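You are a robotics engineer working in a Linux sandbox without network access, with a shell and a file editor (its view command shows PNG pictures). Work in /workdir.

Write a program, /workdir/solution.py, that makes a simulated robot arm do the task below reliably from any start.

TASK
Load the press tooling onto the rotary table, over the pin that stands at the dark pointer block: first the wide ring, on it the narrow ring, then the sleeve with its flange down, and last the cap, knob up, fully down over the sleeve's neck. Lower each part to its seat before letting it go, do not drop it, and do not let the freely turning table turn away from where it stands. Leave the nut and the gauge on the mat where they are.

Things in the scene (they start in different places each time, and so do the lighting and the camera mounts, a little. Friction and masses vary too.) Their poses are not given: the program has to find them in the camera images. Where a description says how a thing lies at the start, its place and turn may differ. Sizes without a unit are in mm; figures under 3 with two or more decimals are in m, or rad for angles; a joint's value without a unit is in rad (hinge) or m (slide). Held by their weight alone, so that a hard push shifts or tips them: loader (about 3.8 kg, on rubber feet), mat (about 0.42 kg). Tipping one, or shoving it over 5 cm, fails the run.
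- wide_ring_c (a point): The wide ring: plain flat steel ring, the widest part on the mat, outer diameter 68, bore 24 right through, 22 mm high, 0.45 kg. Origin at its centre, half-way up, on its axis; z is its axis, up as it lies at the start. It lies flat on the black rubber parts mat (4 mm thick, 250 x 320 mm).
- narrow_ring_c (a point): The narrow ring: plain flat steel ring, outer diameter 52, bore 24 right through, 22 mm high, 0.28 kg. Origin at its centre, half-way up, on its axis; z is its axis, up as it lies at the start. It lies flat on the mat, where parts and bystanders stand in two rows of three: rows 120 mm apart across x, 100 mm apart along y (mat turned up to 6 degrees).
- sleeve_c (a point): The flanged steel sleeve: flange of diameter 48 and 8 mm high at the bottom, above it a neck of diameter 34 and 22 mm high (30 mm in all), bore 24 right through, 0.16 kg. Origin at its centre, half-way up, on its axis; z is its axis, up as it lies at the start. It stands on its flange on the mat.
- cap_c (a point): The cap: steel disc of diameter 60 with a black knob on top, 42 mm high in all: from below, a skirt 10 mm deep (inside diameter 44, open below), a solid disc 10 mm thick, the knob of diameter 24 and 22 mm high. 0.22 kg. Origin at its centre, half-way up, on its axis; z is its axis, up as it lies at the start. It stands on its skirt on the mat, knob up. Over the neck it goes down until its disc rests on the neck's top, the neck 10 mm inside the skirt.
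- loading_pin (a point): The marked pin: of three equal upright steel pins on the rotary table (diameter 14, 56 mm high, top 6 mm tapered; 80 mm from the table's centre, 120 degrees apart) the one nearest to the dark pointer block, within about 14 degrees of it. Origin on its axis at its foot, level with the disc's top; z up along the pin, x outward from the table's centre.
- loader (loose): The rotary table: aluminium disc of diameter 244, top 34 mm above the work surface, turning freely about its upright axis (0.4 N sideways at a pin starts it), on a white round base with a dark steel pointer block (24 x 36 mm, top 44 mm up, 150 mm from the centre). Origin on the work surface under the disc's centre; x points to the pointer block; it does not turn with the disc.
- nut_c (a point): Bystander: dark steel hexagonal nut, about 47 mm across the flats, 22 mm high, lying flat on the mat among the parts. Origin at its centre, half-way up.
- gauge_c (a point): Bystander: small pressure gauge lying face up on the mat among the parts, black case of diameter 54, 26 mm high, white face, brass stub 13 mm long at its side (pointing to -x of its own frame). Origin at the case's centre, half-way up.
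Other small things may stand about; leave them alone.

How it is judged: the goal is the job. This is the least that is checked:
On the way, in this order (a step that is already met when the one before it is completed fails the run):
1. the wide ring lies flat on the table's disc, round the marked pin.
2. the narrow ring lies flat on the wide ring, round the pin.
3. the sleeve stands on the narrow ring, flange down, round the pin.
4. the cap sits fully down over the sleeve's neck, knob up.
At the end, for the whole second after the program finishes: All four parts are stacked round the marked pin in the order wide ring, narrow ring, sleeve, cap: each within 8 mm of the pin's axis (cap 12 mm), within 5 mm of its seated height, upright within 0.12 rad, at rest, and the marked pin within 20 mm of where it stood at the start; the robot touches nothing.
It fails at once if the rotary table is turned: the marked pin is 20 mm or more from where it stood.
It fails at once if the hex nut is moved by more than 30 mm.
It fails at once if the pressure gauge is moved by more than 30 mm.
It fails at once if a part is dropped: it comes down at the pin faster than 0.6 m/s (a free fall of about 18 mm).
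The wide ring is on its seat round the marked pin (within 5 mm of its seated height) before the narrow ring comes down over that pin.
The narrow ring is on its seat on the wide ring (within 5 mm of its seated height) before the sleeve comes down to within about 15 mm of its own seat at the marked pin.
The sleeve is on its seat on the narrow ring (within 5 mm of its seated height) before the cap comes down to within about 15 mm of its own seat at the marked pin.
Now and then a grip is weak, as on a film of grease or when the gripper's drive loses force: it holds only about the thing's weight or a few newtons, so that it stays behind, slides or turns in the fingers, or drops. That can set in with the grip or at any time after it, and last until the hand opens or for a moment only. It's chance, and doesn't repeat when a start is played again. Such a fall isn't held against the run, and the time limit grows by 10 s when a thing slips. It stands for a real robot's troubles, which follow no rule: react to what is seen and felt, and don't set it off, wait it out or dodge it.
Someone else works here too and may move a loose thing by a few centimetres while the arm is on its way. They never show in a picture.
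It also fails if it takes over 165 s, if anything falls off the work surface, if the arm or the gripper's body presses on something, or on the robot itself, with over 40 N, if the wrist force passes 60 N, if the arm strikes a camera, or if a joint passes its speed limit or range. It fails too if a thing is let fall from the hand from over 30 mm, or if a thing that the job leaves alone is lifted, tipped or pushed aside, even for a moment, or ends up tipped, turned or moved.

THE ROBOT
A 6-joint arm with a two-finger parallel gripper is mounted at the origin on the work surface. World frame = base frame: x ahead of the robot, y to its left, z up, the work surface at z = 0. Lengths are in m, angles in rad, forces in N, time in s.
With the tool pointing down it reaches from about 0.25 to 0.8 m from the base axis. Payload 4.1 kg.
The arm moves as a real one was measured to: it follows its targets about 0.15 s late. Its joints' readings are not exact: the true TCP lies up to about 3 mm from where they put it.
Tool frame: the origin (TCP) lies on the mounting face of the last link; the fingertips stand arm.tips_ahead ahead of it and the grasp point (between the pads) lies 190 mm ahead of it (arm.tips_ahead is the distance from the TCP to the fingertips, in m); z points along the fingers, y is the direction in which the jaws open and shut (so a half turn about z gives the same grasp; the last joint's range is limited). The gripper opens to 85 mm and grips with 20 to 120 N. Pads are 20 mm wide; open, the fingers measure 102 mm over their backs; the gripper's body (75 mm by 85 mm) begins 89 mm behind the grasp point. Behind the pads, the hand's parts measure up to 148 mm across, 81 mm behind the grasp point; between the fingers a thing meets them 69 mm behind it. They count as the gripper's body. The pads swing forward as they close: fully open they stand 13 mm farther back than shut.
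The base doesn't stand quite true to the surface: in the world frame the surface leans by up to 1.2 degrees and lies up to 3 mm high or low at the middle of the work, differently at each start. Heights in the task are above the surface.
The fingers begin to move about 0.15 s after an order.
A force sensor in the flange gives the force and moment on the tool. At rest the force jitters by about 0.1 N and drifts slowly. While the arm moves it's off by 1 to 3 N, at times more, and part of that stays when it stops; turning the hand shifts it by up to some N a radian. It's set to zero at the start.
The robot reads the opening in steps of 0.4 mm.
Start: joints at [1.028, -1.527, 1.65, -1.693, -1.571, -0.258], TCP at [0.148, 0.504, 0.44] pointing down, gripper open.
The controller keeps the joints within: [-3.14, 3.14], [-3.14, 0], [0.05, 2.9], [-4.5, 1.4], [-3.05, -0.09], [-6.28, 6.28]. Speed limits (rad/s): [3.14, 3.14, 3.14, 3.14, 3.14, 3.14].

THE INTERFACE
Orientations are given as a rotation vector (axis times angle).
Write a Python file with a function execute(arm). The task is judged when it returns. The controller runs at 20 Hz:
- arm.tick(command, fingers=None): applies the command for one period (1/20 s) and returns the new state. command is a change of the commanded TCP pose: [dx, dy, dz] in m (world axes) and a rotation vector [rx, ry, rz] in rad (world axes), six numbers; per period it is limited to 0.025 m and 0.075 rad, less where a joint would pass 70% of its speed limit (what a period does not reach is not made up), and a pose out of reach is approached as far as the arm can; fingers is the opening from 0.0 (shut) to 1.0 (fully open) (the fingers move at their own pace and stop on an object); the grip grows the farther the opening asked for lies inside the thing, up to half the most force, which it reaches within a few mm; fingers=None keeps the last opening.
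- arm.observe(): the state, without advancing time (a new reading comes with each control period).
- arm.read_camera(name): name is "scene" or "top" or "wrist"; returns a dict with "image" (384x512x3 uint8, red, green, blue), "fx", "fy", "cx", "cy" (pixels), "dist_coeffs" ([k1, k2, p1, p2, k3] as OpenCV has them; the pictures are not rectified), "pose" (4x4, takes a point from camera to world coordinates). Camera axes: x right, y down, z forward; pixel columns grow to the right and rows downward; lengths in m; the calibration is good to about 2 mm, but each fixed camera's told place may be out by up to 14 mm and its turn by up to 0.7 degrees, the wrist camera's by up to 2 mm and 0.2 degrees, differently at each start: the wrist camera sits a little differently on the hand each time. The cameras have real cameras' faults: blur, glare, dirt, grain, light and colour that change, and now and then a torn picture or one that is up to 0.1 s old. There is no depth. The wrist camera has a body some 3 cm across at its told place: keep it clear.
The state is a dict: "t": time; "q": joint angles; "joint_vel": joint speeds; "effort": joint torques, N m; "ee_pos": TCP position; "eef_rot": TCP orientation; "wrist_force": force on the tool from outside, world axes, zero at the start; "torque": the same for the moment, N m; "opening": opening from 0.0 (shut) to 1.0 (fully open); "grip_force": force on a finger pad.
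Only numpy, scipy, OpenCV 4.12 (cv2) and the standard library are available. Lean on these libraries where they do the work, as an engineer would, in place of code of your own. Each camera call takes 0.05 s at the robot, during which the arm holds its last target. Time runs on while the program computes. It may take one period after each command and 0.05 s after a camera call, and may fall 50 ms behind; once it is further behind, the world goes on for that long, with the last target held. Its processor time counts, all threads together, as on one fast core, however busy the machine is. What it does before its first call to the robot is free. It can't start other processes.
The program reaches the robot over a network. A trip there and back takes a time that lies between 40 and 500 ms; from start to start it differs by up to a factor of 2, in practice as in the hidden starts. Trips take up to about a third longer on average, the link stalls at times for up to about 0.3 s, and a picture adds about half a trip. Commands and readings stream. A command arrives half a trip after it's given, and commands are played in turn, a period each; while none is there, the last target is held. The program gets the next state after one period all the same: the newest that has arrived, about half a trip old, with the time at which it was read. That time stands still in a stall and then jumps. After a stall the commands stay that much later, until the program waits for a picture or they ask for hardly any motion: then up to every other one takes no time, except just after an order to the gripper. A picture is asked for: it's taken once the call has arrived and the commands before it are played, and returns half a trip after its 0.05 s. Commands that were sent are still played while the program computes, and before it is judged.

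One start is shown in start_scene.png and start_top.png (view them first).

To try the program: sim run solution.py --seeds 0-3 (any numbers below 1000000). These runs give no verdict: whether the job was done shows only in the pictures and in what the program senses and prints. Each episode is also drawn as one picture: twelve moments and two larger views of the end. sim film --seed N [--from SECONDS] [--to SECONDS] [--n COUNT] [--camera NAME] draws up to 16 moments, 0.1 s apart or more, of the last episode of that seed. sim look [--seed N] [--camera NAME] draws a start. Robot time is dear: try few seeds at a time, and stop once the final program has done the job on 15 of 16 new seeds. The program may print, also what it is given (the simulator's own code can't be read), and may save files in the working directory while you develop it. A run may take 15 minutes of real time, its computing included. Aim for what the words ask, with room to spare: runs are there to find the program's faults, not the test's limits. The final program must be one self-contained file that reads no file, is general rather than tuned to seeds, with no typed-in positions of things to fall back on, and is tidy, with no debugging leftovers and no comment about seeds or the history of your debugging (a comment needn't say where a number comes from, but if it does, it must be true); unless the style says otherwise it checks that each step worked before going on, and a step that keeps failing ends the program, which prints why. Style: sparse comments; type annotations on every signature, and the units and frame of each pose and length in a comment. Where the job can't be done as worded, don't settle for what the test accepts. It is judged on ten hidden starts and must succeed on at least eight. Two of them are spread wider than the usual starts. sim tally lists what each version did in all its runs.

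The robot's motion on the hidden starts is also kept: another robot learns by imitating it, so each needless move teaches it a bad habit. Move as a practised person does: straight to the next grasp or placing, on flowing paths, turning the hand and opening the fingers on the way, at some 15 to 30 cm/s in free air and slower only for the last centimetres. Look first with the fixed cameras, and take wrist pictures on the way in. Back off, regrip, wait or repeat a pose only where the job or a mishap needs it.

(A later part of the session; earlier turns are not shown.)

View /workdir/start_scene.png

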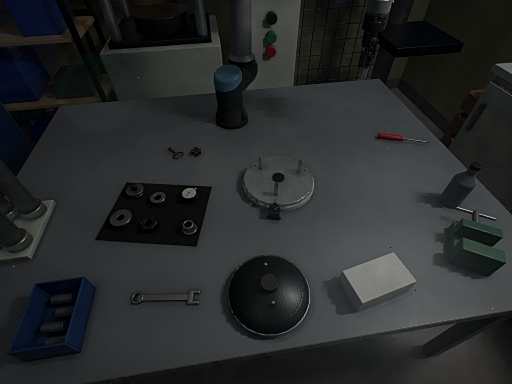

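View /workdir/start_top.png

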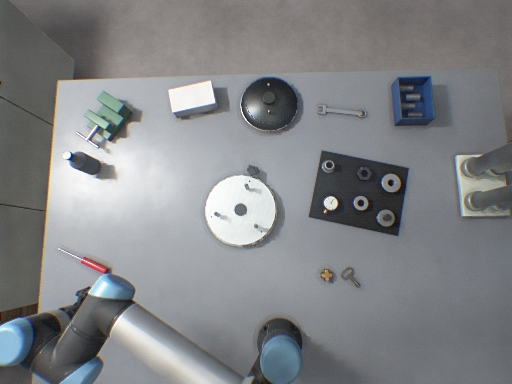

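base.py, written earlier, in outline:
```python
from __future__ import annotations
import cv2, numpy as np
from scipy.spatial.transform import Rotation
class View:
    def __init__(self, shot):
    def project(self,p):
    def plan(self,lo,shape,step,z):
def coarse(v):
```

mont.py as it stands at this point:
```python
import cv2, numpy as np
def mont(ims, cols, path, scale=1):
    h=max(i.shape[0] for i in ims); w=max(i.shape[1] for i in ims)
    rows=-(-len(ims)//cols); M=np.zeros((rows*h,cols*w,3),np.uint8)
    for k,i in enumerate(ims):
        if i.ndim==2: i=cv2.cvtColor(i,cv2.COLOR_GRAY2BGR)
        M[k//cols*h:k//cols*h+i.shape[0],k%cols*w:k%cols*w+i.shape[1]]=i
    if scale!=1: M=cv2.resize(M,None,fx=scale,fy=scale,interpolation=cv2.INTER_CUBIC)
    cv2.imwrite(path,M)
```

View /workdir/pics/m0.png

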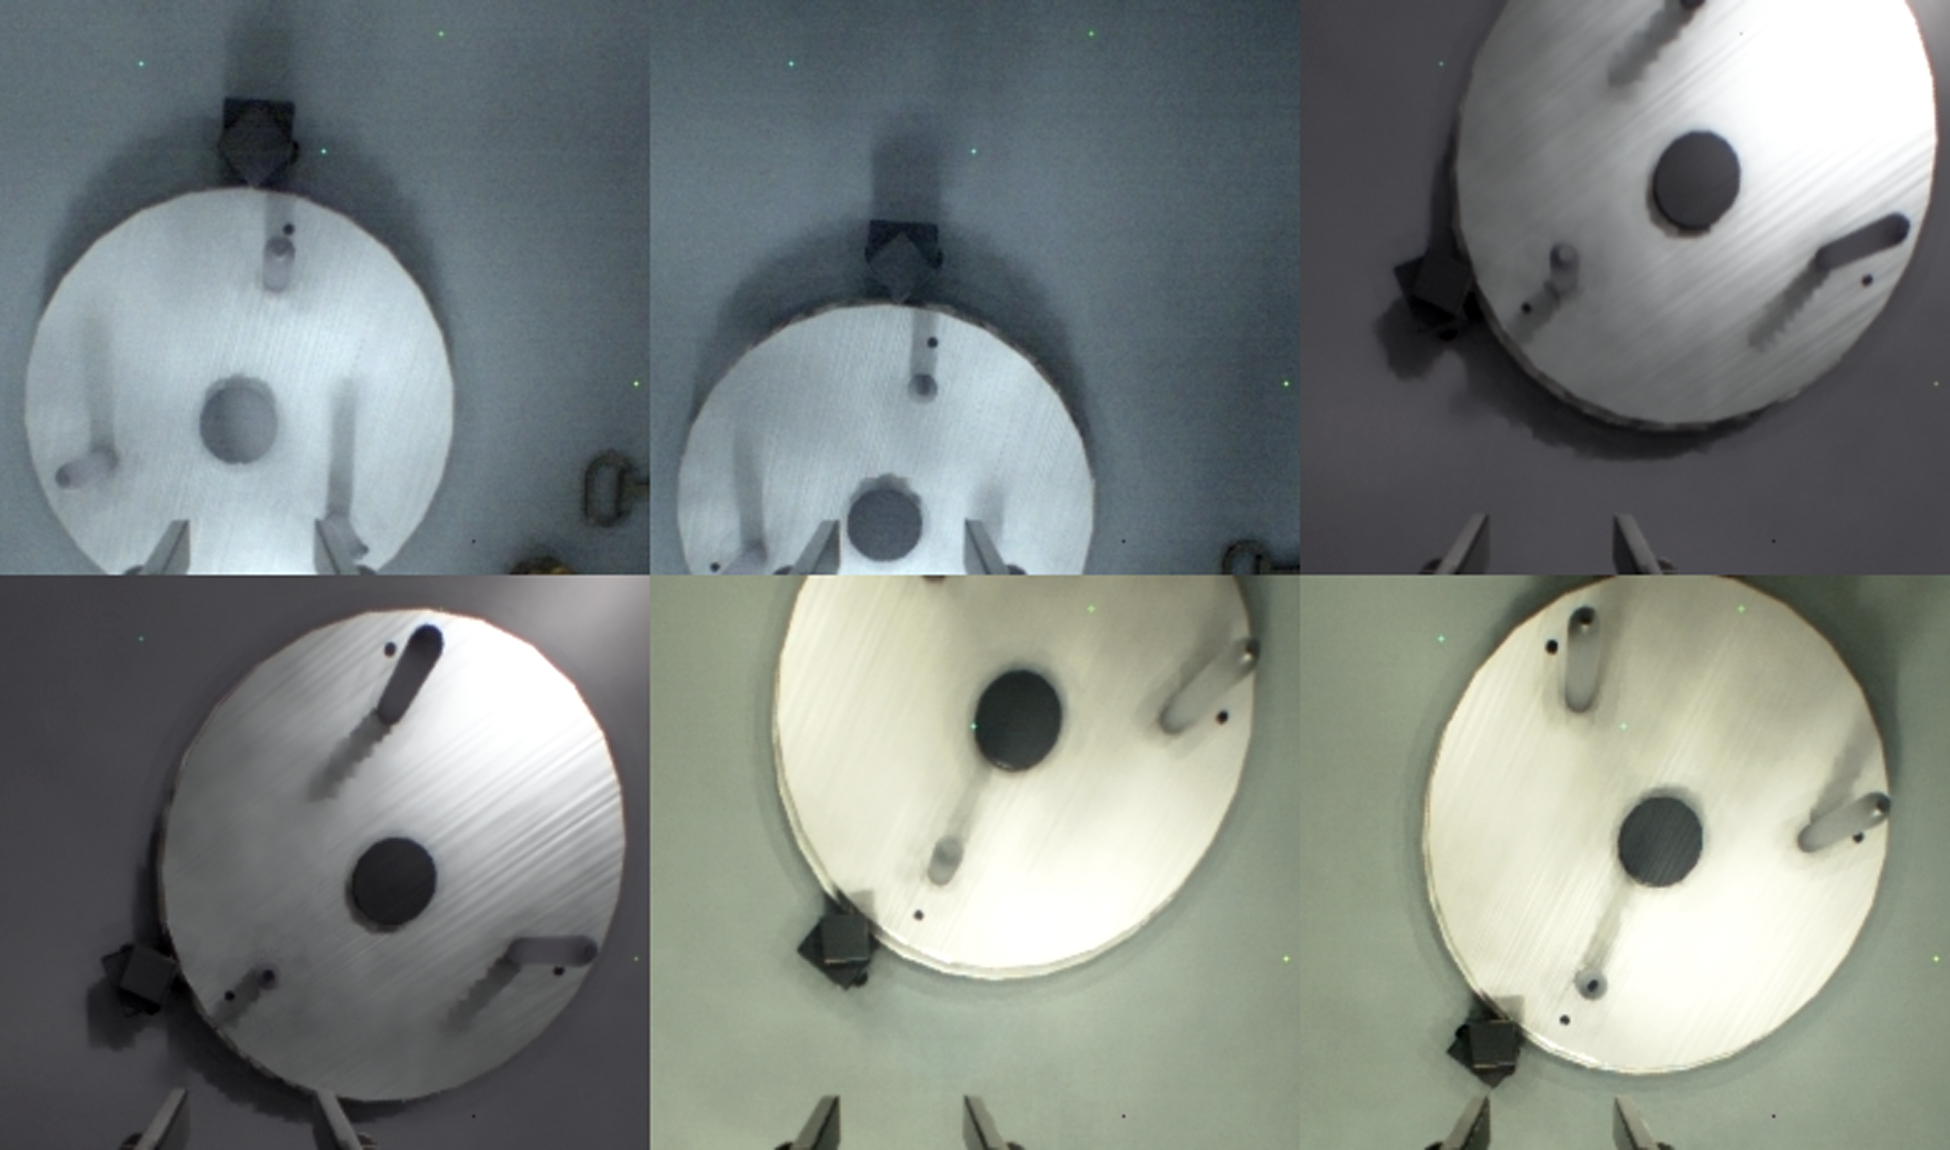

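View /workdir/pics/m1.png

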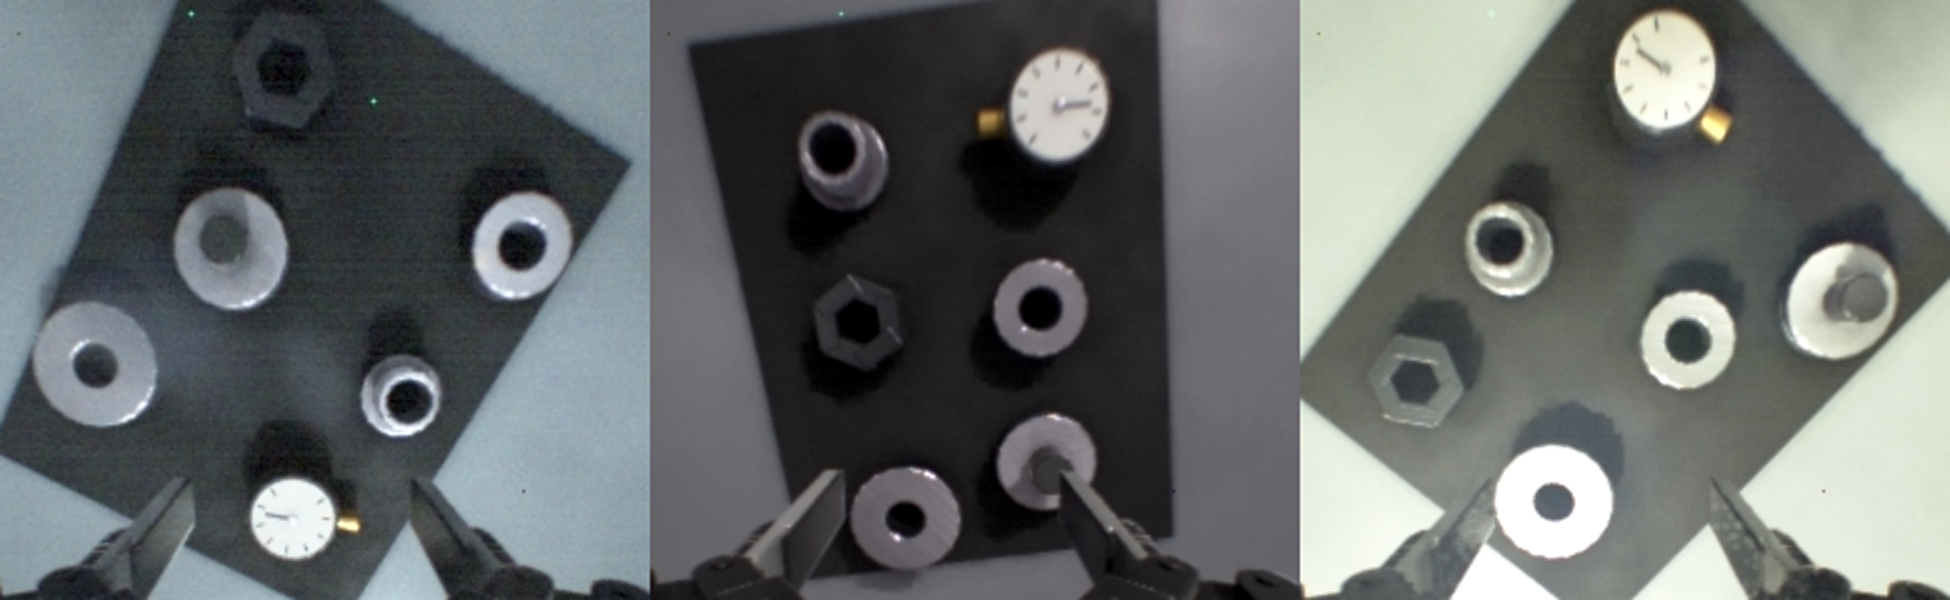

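```bash
cd /workdir; cat > vis.py <<'E'
from base import *
from scipy.optimize import least_squares
PARTS={'wide':[(.034,.022,1),(.012,.022,-1)],'narrow':[(.026,.022,1),(.012,.022,-1)],
'sleeve':[(.024,.008,1),(.017,.03,1),(.012,.03,-1)],'cap':[(.03,.02,1),(.012,.042,-1)],'gauge':[(.0245,.026,1)],'nut':[(.025,.022,1),(.012,.022,-1)]}
def sample(img,uv): return cv2.remap(img,uv.astype(np.float32),None,cv2.INTER_LINEAR,borderMode=cv2.BORDER_REPLICATE)
def outline(circles):
    P=[];N=[];S=[];I=[]
    for i,(r,z,s) in enumerate(circles):
        n=int(np.clip(r*1800,28,120)); a=np.arange(n)*2*np.pi/n; d=np.c_[np.cos(a),np.sin(a),0*a]
        P.append(r*d+[0,0,z]);N.append(d);S.append(np.full(n,s));I.append(np.full(n,i))
    return map(np.concatenate,(P,N,S,I))
def fit(v,circles,p0,sig=(.02,.02,.01,1e-4,1e-4),reaches=(4,2.5,1.5),dbg=None,vmax=262):
    P,N,S,I=outline(circles); x0=np.r_[p0,0,0,0]; x=x0.copy(); sig=np.r_[sig,.3]
    img=cv2.GaussianBlur(v.grey,(0,0),.6)
    def proj(x,P): return v.project(Rotation.from_rotvec([x[3],x[4],0]).apply(P)+x[:3])
    for reach in reaches:
        uv=proj(x,P); t=proj(x,P+1e-4*np.cross([0,0,1],N))-uv; n=np.c_[t[:,1],-t[:,0]]; n/=np.linalg.norm(n,axis=1,keepdims=True)
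        n*=np.sign(((proj(x,P+1e-4*N)-uv)*n).sum(1))[:,None]
        o=np.arange(-reach-1,reach+1.01,.25); pr=sample(img,uv[:,None]+o[None,:,None]*n[:,None])
        g=pr[:,:-4]-pr[:,4:]; o=o[2:-2]; g=np.where(S[:,None]==0,abs(g),g*S[:,None])
        peak=(g[:,1:-1]>=g[:,:-2])&(g[:,1:-1]>=g[:,2:]); k=(g[:,1:-1]*peak*np.exp(-.5*(o[1:-1]/reach)**2)).argmax(1)+1; j=np.arange(len(k))
        a,b,c=g[j,k-1],g[j,k],g[j,k+1]; d=o[k]+.25*np.clip(.5*(a-c)/np.minimum(a-2*b+c,-1e-6),-.5,.5)
        st=np.maximum(b,0)*peak[j,k-1]/(pr.mean(1)+10); w=st/np.hypot(st,.08)*(uv[:,1]<vmax)*(uv[:,1]>2)
        e=uv+d[:,None]*n
        def res(y):
            x=x0+y*sig
            return np.r_[w*(((proj(x,P)-e)*n).sum(1)+x[5]*S),.5*y/np.sqrt(1+0*y)]
        r=least_squares(res,(x-x0)/sig,loss='cauchy',f_scale=.5,max_nfev=6); x=x0+r.x*sig
    rr=((proj(x,P)-e)*n).sum(1)+x[5]*S; ok=(abs(rr)<.7)&(w>.5)
    if dbg is not None: dbg.append((proj(x,P),e,ok))
    return x,[ok[I==i].mean() for i in range(len(circles))]
def ringscore(v,circles,lo,shape,step,z0):
    out=[]
    for r,z,s in circles:
        g=np.log(cv2.GaussianBlur(v.plan(lo,shape,step,z0+z),(0,0),.6)+10)
        gx,gy=cv2.Sobel(g,-1,0,1)/8,cv2.Sobel(g,-1,1,0)/8; m=np.sqrt(gx*gx+gy*gy+.06**2)
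        n=int(r/step)+3; k=np.arange(-n,n+1)*step; X,Y=np.meshgrid(k,k,indexing='ij'); R=np.hypot(X,Y)+1e-9
        K=np.exp(-.5*((R-r)/(.5*step))**2); K/=K.sum()
        out.append(-s*(cv2.filter2D(gx/m,-1,(K*X/R).astype(np.float32))+cv2.filter2D(gy/m,-1,(K*Y/R).astype(np.float32))))
    return np.mean(out,0)
def draw(v,dbg,S=4):
    im=cv2.resize(v.rgb[...,::-1],None,fx=S,fy=S,interpolation=cv2.INTER_CUBIC)
    for uv,e,ok in dbg:
        for p,o in zip(uv,ok): cv2.circle(im,tuple(((p+.5)*S-.5).round().astype(int).tolist()),1,(0,255,0) if o else (0,0,255),-1)
    return im
E
cat > t4.py <<'E'
from vis import *; from mont import *; import pickle,glob,time
np.set_printoptions(precision=1,suppress=True,linewidth=170)
ims=[]
for k,f in enumerate(sorted(glob.glob('data/p1_*'))):
    shots,log=pickle.load(open(f,'rb')); c,_,pa,_,(_,m,_)=coarse(View(shots[0][1])); print(f)
    for name in ['wide','narrow','sleeve','cap']:
      for t,r,*_ in shots:
        if t[:3] not in('mat','top'): continue
        v=View(r); lo=m-.22; t0=time.time(); s=ringscore(v,PARTS[name],lo,(220,220),.002,.004)
        ij=np.unravel_index(s.argmax(),s.shape); p=lo+.002*np.array(ij); s2=s.copy(); cv2.circle(s2,(int(ij[1]),int(ij[0])),15,0,-1); t1=time.time()
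        dbg=[]; x,q=fit(v,PARTS[name],np.r_[p,.004],dbg=dbg,vmax=400 if t=='top' else 262)
        print(name,t,'%.2f %.2f'%(s.max(),s2.max()),x[:3]*1000,'%.2f'%x[5],np.array(q)*100,'%.3f %.3f'%(t1-t0,time.time()-t1))
        if t in('mat29','mat40b'):
            u=(dbg[0][0].mean(0)*4).astype(int); ims.append(draw(v,dbg)[max(u[1]-140,0):u[1]+140,u[0]-140:u[0]+140])
mont(ims,6,'pics/m0.png')
E
python t4.py
```

View /workdir/pics/m0.png

```text
data/p1_0.444_-0.154.pkl
wide top 0.97 0.70 [560.1 341.9 -13.5] 0.15 [100. 100.] 0.028 0.018
wide mat40 0.94 0.69 [562.9 340.    7.4] -0.07 [100. 100.] 0.025 0.013
wide mat40b 0.95 0.68 [562.9 340.2   6.9] -0.09 [100. 100.] 0.027 0.012
wide mat29 0.93 0.56 [562.8 340.    7.1] -0.05 [ 93.4 100. ] 0.019 0.008
wide mat29 0.75 0.67 [562.1 340.1   8.8] 0.07 [55.7 82.1] 0.019 0.010
narrow top 0.98 0.75 [402.6 163.6 -13.5] 0.18 [100. 100.] 0.016 0.012
narrow mat40 0.98 0.84 [403.9 163.8   4.2] -0.14 [100. 100.] 0.014 0.008
narrow mat40b 0.98 0.82 [403.9 163.8   4.2] -0.13 [100. 100.] 0.013 0.008
narrow mat29 0.98 0.81 [403.6 163.4   5.4] -0.11 [97.8 92.9] 0.014 0.008
narrow mat29 0.95 0.87 [403.7 164.7   7.9] -0.08 [ 80.4 100. ] 0.014 0.009
sleeve top 0.81 0.53 [406.9 267.6 -34.6] 0.21 [ 95.3  63.3 100. ] 0.023 0.010
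sleeve mat40 0.87 0.47 [407.9 263.4   5.3] -0.03 [100.  70. 100.] 0.020 0.008
sleeve mat40b 0.88 0.48 [408.  263.3   5.4] -0.03 [100.   76.7 100. ] 0.020 0.008
sleeve mat29 0.86 0.44 [408.  262.7   6.8] -0.19 [ 95.3  86.7 100. ] 0.021 0.008
sleeve mat29 0.65 0.47 [406.5 265.1   6.6] 0.17 [41.9 66.7 89.3] 0.020 0.010
cap top 0.90 0.87 [530.2 248.8 -13.9] 0.08 [100.  75.] 0.016 0.012
cap mat40 0.94 0.68 [532.1 247.5   3.9] 0.04 [100.  75.] 0.013 0.008
cap mat40b 0.94 0.68 [532.3 247.3   3.8] 0.02 [98.1 89.3] 0.013 0.009
cap mat29 0.94 0.66 [532.2 247.    3.9] 0.09 [92.6 71.4] 0.014 0.009
cap mat29 0.92 0.56 [531.5 248.7   4.4] 0.28 [90.7 85.7] 0.013 0.009
data/p1_0.528_0.318.pkl
wide top 0.98 0.69 [ 453.7 -256.9  -36.1] -0.01 [100. 100.] 0.020 0.009
wide mat40 0.96 0.60 [ 455.  -254.    -7.4] 0.01 [100. 100.] 0.018 0.009
wide mat40b 0.97 0.59 [ 454.9 -253.7   -7. ] 0.02 [100. 100.] 0.017 0.008
wide mat29 0.95 0.51 [ 454.9 -253.3   -5.7] -0.01 [98.4 96.4] 0.018 0.008
wide mat29 0.49 0.48 [ 565.8 -181.2   13.1] -0.64 [18.  35.7] 0.017 0.009
narrow top 0.98 0.75 [ 540.8 -134.7  -28.3] -0.01 [100. 100.] 0.016 0.011
narrow mat40 0.99 0.87 [ 542.7 -132.8   -5.5] -0.01 [100. 100.] 0.013 0.008
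narrow mat40b 0.98 0.88 [ 542.6 -132.6   -4.8] -0.02 [100. 100.] 0.013 0.009
narrow mat29 0.98 0.85 [ 542.7 -132.1   -4.5] -0.00 [100. 100.] 0.014 0.008
narrow mat29 0.92 0.69 [ 542.1 -133.7   -3.4] 0.07 [78.3 89.3] 0.013 0.009
sleeve top 0.85 0.56 [441.  -50.2 -57.1] 0.18 [ 93.  80. 100.] 0.023 0.010
sleeve mat40 0.93 0.55 [438.8 -46.6  -5.9] 0.05 [ 95.3  83.3 100. ] 0.020 0.008
sleeve mat40b 0.93 0.56 [439.2 -47.   -3.2] -0.05 [ 93.   93.3 100. ] 0.018 0.008
sleeve mat29 0.88 0.58 [438.5 -46.1  -5.2] 0.08 [ 69.8  96.7 100. ] 0.020 0.008
sleeve mat29 0.92 0.48 [438.2 -47.1  -2.7] 0.09 [ 81.4  73.3 100. ] 0.019 0.009
cap top 0.93 0.83 [ 535.1 -219.4    0.7] -0.18 [100.  75.] 0.015 0.009
cap mat40 0.93 0.74 [ 543.9 -224.4   -7.4] -0.04 [100.   71.4] 0.013 0.008
cap mat40b 0.94 0.73 [ 543.3 -223.7   -5.3] -0.15 [100.  75.] 0.013 0.008
cap mat29 0.78 0.68 [ 543.7 -223.5   -4.6] -0.10 [88.9 60.7] 0.013 0.009
cap mat29 0.53 0.48 [ 541.7 -132.9  -20.4] 0.10 [11.1 92.9] 0.013 0.011
data/p1_0.596_-0.286.pkl
wide top 0.97 0.75 [518.5 395.1   3.5] -0.03 [100. 100.] 0.017 0.008
wide mat40 0.98 0.49 [504.7 392.3   9.2] 0.23 [ 98.4 100. ] 0.015 0.008
wide mat40b 0.98 0.50 [504.7 392.6   7.9] 0.22 [ 96.7 100. ] 0.016 0.008
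wide mat29 0.94 0.46 [504.5 391.7  10.6] 0.26 [ 96.7 100. ] 0.016 0.009
wide mat29 0.52 0.50 [473.  286.3 -40.8] -0.79 [32.8 64.3] 0.016 0.010
narrow top 0.97 0.81 [505.5 278.3  -1.3] 0.01 [100. 100.] 0.013 0.008
narrow mat40 0.98 0.87 [491.1 274.    3.6] -0.03 [ 97.8 100. ] 0.011 0.008
narrow mat40b 0.98 0.86 [491.  274.1   2.9] 0.01 [100. 100.] 0.011 0.008
narrow mat29 0.97 0.80 [491.1 273.5   6.1] -0.18 [97.8 96.4] 0.010 0.008
narrow mat29 0.89 0.76 [490.7 274.9   7.9] 0.31 [ 78.3 100. ] 0.012 0.009
sleeve top 0.85 0.49 [618.  292.5 -15.9] 0.22 [ 97.7  96.7 100. ] 0.020 0.012
sleeve mat40 0.85 0.46 [600.8 285.5   6.7] 0.06 [ 90.7  80.  100. ] 0.017 0.008
sleeve mat40b 0.85 0.46 [600.8 285.8   5.4] 0.04 [ 93.   93.3 100. ] 0.016 0.009
sleeve mat29 0.87 0.42 [600.3 285.1   7.5] 0.01 [ 95.3 100.  100. ] 0.017 0.008
sleeve mat29 0.85 0.45 [599.6 286.6   8.1] 0.12 [58.1 56.7 96.4] 0.017 0.010
cap top 0.90 0.72 [445.7 215.    2.9] 0.06 [100.   85.7] 0.013 0.009
cap mat40 0.90 0.77 [432.7 211.6   4.6] -0.11 [98.1 71.4] 0.011 0.008
cap mat40b 0.90 0.77 [432.8 211.6   4.7] -0.13 [100.   82.1] 0.010 0.008
cap mat29 0.80 0.73 [432.2 211.    5.3] -0.12 [92.6 75. ] 0.011 0.008
cap mat29 0.69 0.55 [433.5 212.3   9.3] -0.00 [66.7 60.7] 0.011 0.009
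```

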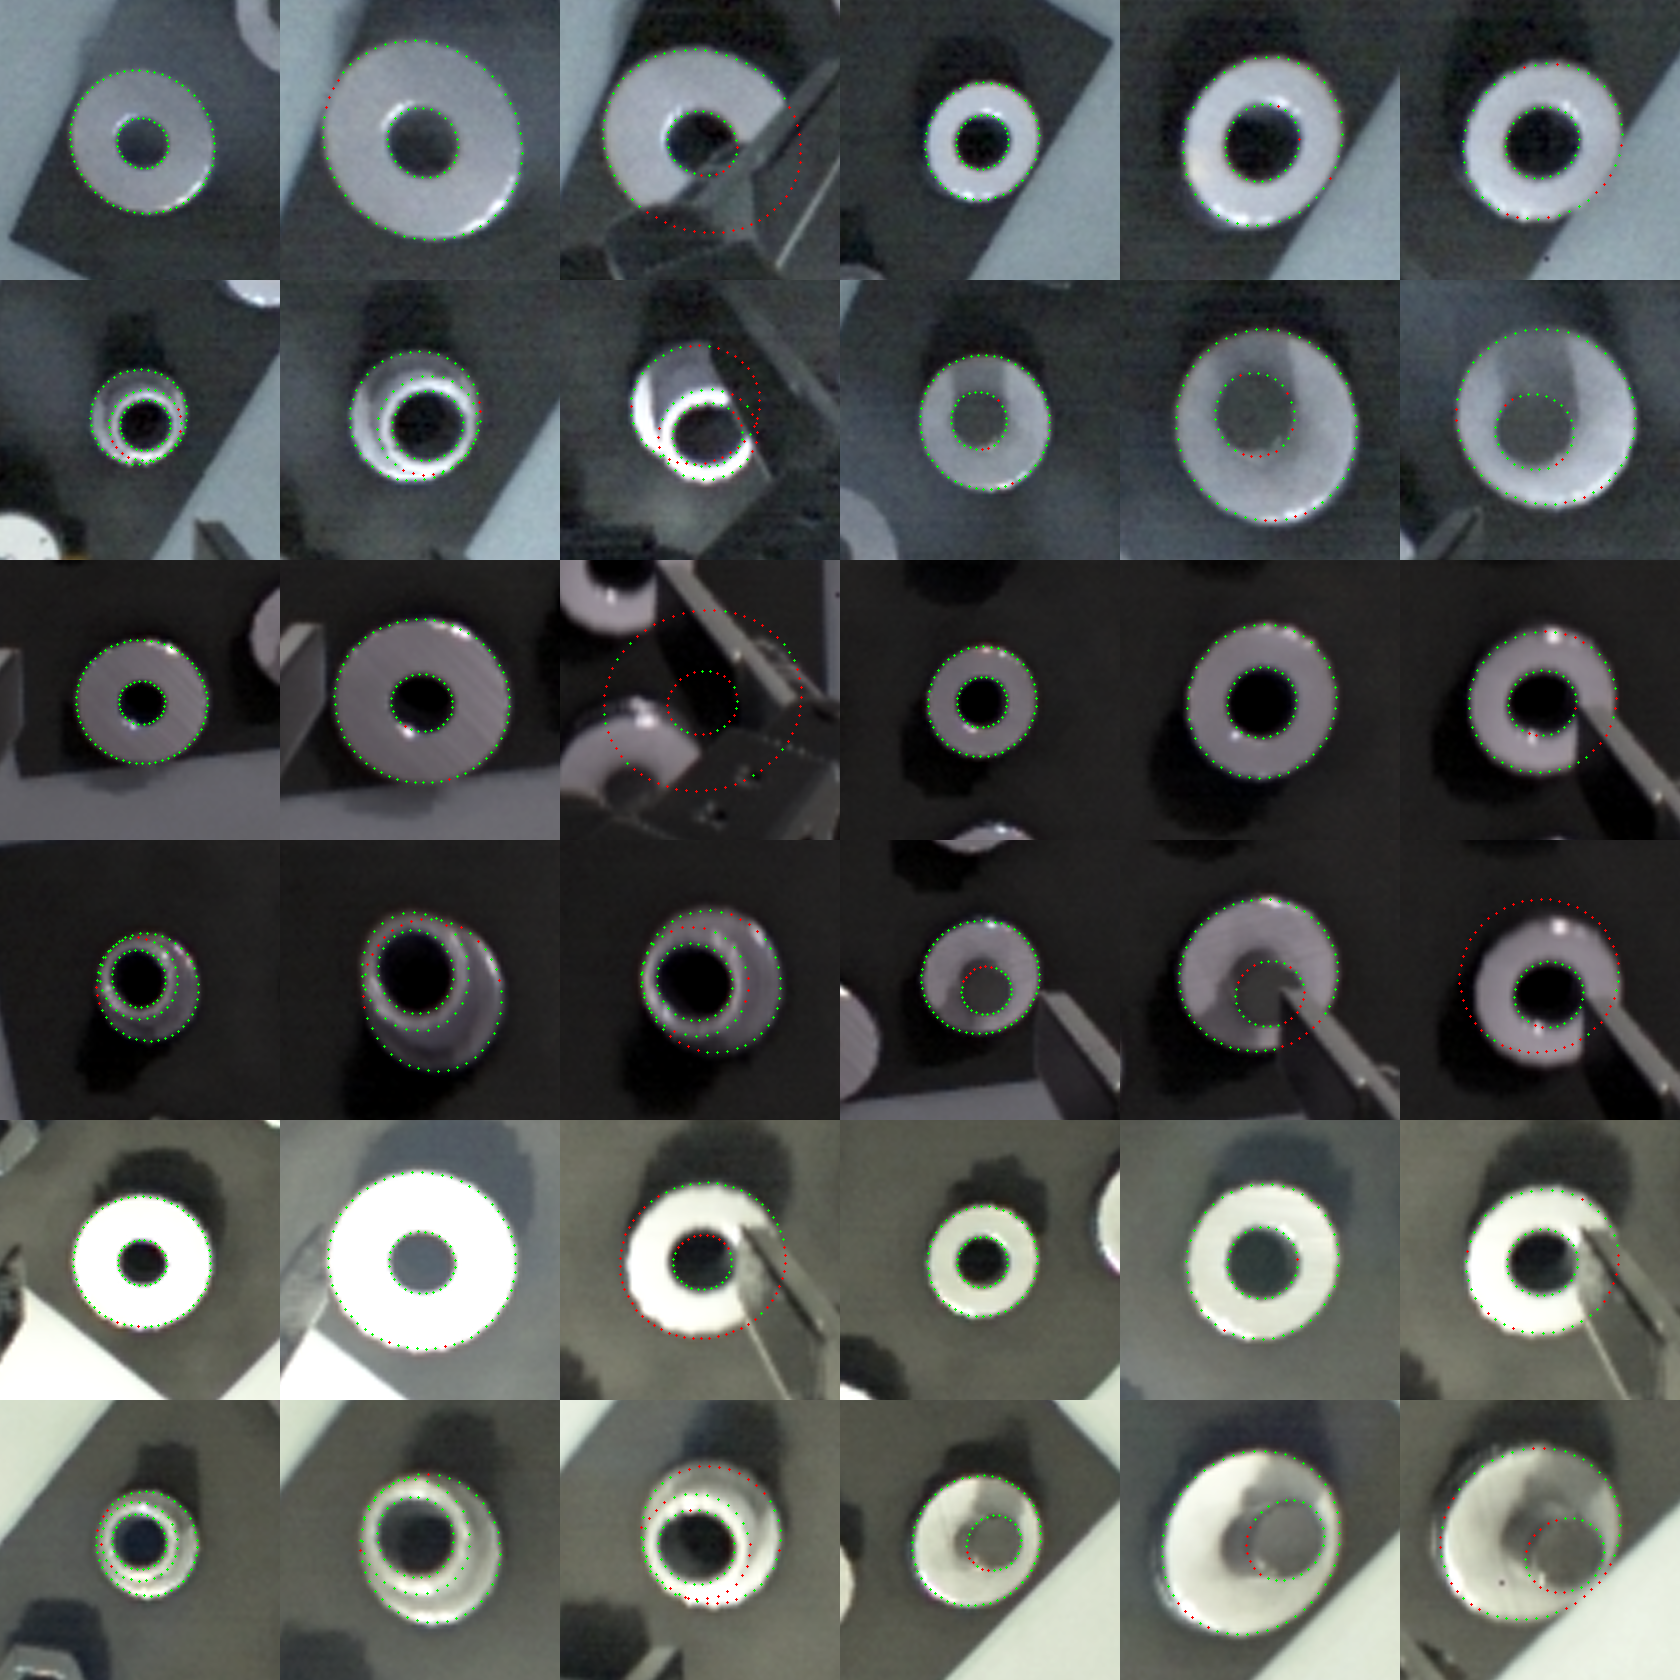

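```bash
cd /workdir; cat > t5.py <<'E'
from vis import *; from mont import *; import pickle,glob,time
np.set_printoptions(precision=1,suppress=True,linewidth=170)
ims=[]
def ray(v,uv): d=v.pose[:3,:3]@np.r_[(uv-v.c)/v.f,1]; return d
for k,f in enumerate(sorted(glob.glob('data/p1_*'))):
    shots,log=pickle.load(open(f,'rb')); c,_,pa,_,(_,m,_)=coarse(View(shots[0][1])); print(f)
    for t,r,*_ in shots:
        if t[:3] not in('pin',): continue
        v=View(r); lo=c-.15; best=(0,)
        for z in (.022,.028,.034,.04,.046):
            s=ringscore(v,[(.1215,0,1),(.022,.006,-1)],lo,(150,150),.002,z)
            if s.max()>best[0]: best=(s.max(),np.r_[lo+.002*np.array(np.unravel_index(s.argmax(),s.shape)),z])
        dbg=[]; x,q=fit(v,[(.1215,0,1),(.022,.006,-1)],best[1],dbg=dbg,vmax=230,sig=(.02,.02,.01,.01,.01))
        g=cv2.GaussianBlur(v.grey,(0,0),1); bh=cv2.morphologyEx(g,cv2.MORPH_BLACKHAT,np.ones((7,7)))/(g+10)
        out=[]
        for j in range(3):
            a=pa+j*2.094+np.linspace(-.35,.35,200); rr=np.linspace(.098,.11,25)[:,None]
            uv=v.project(np.dstack([x[0]+rr*np.cos(a),x[1]+rr*np.sin(a),x[2]+0*rr*a])); b=sample(bh,uv); i=np.unravel_index(b.argmax(),b.shape)
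            u=uv[i].round().astype(int)
            if not 4<u[1]<215: continue
            w=bh[u[1]-2:u[1]+3,u[0]-2:u[0]+3]; w=np.maximum(w-.4*w.max(),0); u=u+np.array([w.sum(0)@np.arange(-2,3),w.sum(1)@np.arange(-2,3)])/w.sum()
            d=ray(v,u); p=v.eye+d*(x[2]-v.eye[2])/d[2]-x[:3]; an=np.arctan2(p[1],p[0]); out.append('%.1f %.1f (%.2f)'%(np.hypot(*p[:2])*1000,np.degrees(an-j*2.0944)%360,b.max()))
            pin=x[:3]+.08*np.array([np.cos(an),np.sin(an),0]); P,*_=outline([(.007,0,0),(.007,.05,0)]); dbg.append((v.project(P+pin),0,np.zeros(len(P),bool)))
        print(t,'%.2f'%best[0],x[:3]*1000,np.degrees(x[3:5]),'%.2f'%x[5],np.array(q)*100,out)
        if t in('pin120','pin65b'): ims.append(draw(v,dbg,3)[0:690,450:1200])
mont(ims,3,'pics/m0.png')
E
python t5.py
```

View /workdir/pics/m0.png

```text
data/p1_0.444_-0.154.pkl
pin120 0.81 [ 444.8 -150.7   38.7] [0.4 0.5] 0.04 [76.7 87.2] ['105.5 288.0 (0.75)', '107.5 289.4 (0.27)']
pin65 0.85 [ 444.9 -150.6   38.4] [0.2 0.4] 0.00 [61.7 97.4] ['105.4 288.0 (0.61)']
pin65b 0.80 [ 444.8 -150.3   38.4] [0.7 0.7] 0.02 [ 59.2 100. ] ['105.3 287.9 (0.63)']
pin0 0.72 [ 445.1 -150.4   38.4] [-0.1  0.1] -0.33 [44.2  5.1] ['105.1 287.6 (0.13)']
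data/p1_0.528_0.318.pkl
pin120 0.82 [531.3 319.8  38.1] [ 1.5 -0.8] -0.08 [66.7 87.2] ['104.6 210.6 (0.84)', '106.0 210.8 (1.02)']
pin65 0.93 [531.2 319.6  38.6] [ 1.8 -0.4] 0.03 [85.8 94.9] ['105.0 210.7 (0.63)', '105.6 210.6 (0.84)', '108.0 209.8 (1.14)']
pin65b 0.92 [531.3 319.6  37.9] [ 1.4 -0.6] 0.08 [88.3 97.4] ['105.0 210.7 (0.98)', '106.3 210.5 (0.90)', '107.4 209.7 (1.27)']
pin0 0.89 [530.5 319.9  39.6] [ 1.7 -0.1] 0.09 [55.  87.2] ['104.6 211.2 (0.77)', '106.5 209.8 (0.88)']
data/p1_0.596_-0.286.pkl
pin120 0.73 [ 586.5 -285.    34.8] [-0.2 -0.6] -0.21 [56.7 92.3] ['104.6 94.7 (0.56)', '105.8 95.3 (0.78)']
pin65 0.80 [ 587.1 -284.9   35.7] [ 0.4 -0.3] -0.03 [ 54.2 100. ] ['105.0 95.1 (0.49)', '105.5 95.2 (0.53)', '106.2 94.1 (0.93)']
pin65b 0.84 [ 586.7 -284.8   35.1] [ 0.4 -0.3] -0.02 [ 69.2 100. ] ['105.1 94.9 (0.61)', '105.7 94.7 (0.52)', '106.0 94.4 (1.12)']
pin0 0.85 [ 587.6 -284.8   36.8] [ 1.1 -0.4] 0.17 [ 82.5 100. ] ['105.4 95.4 (0.40)', '112.0 96.8 (0.12)', '105.1 94.3 (0.73)']
```

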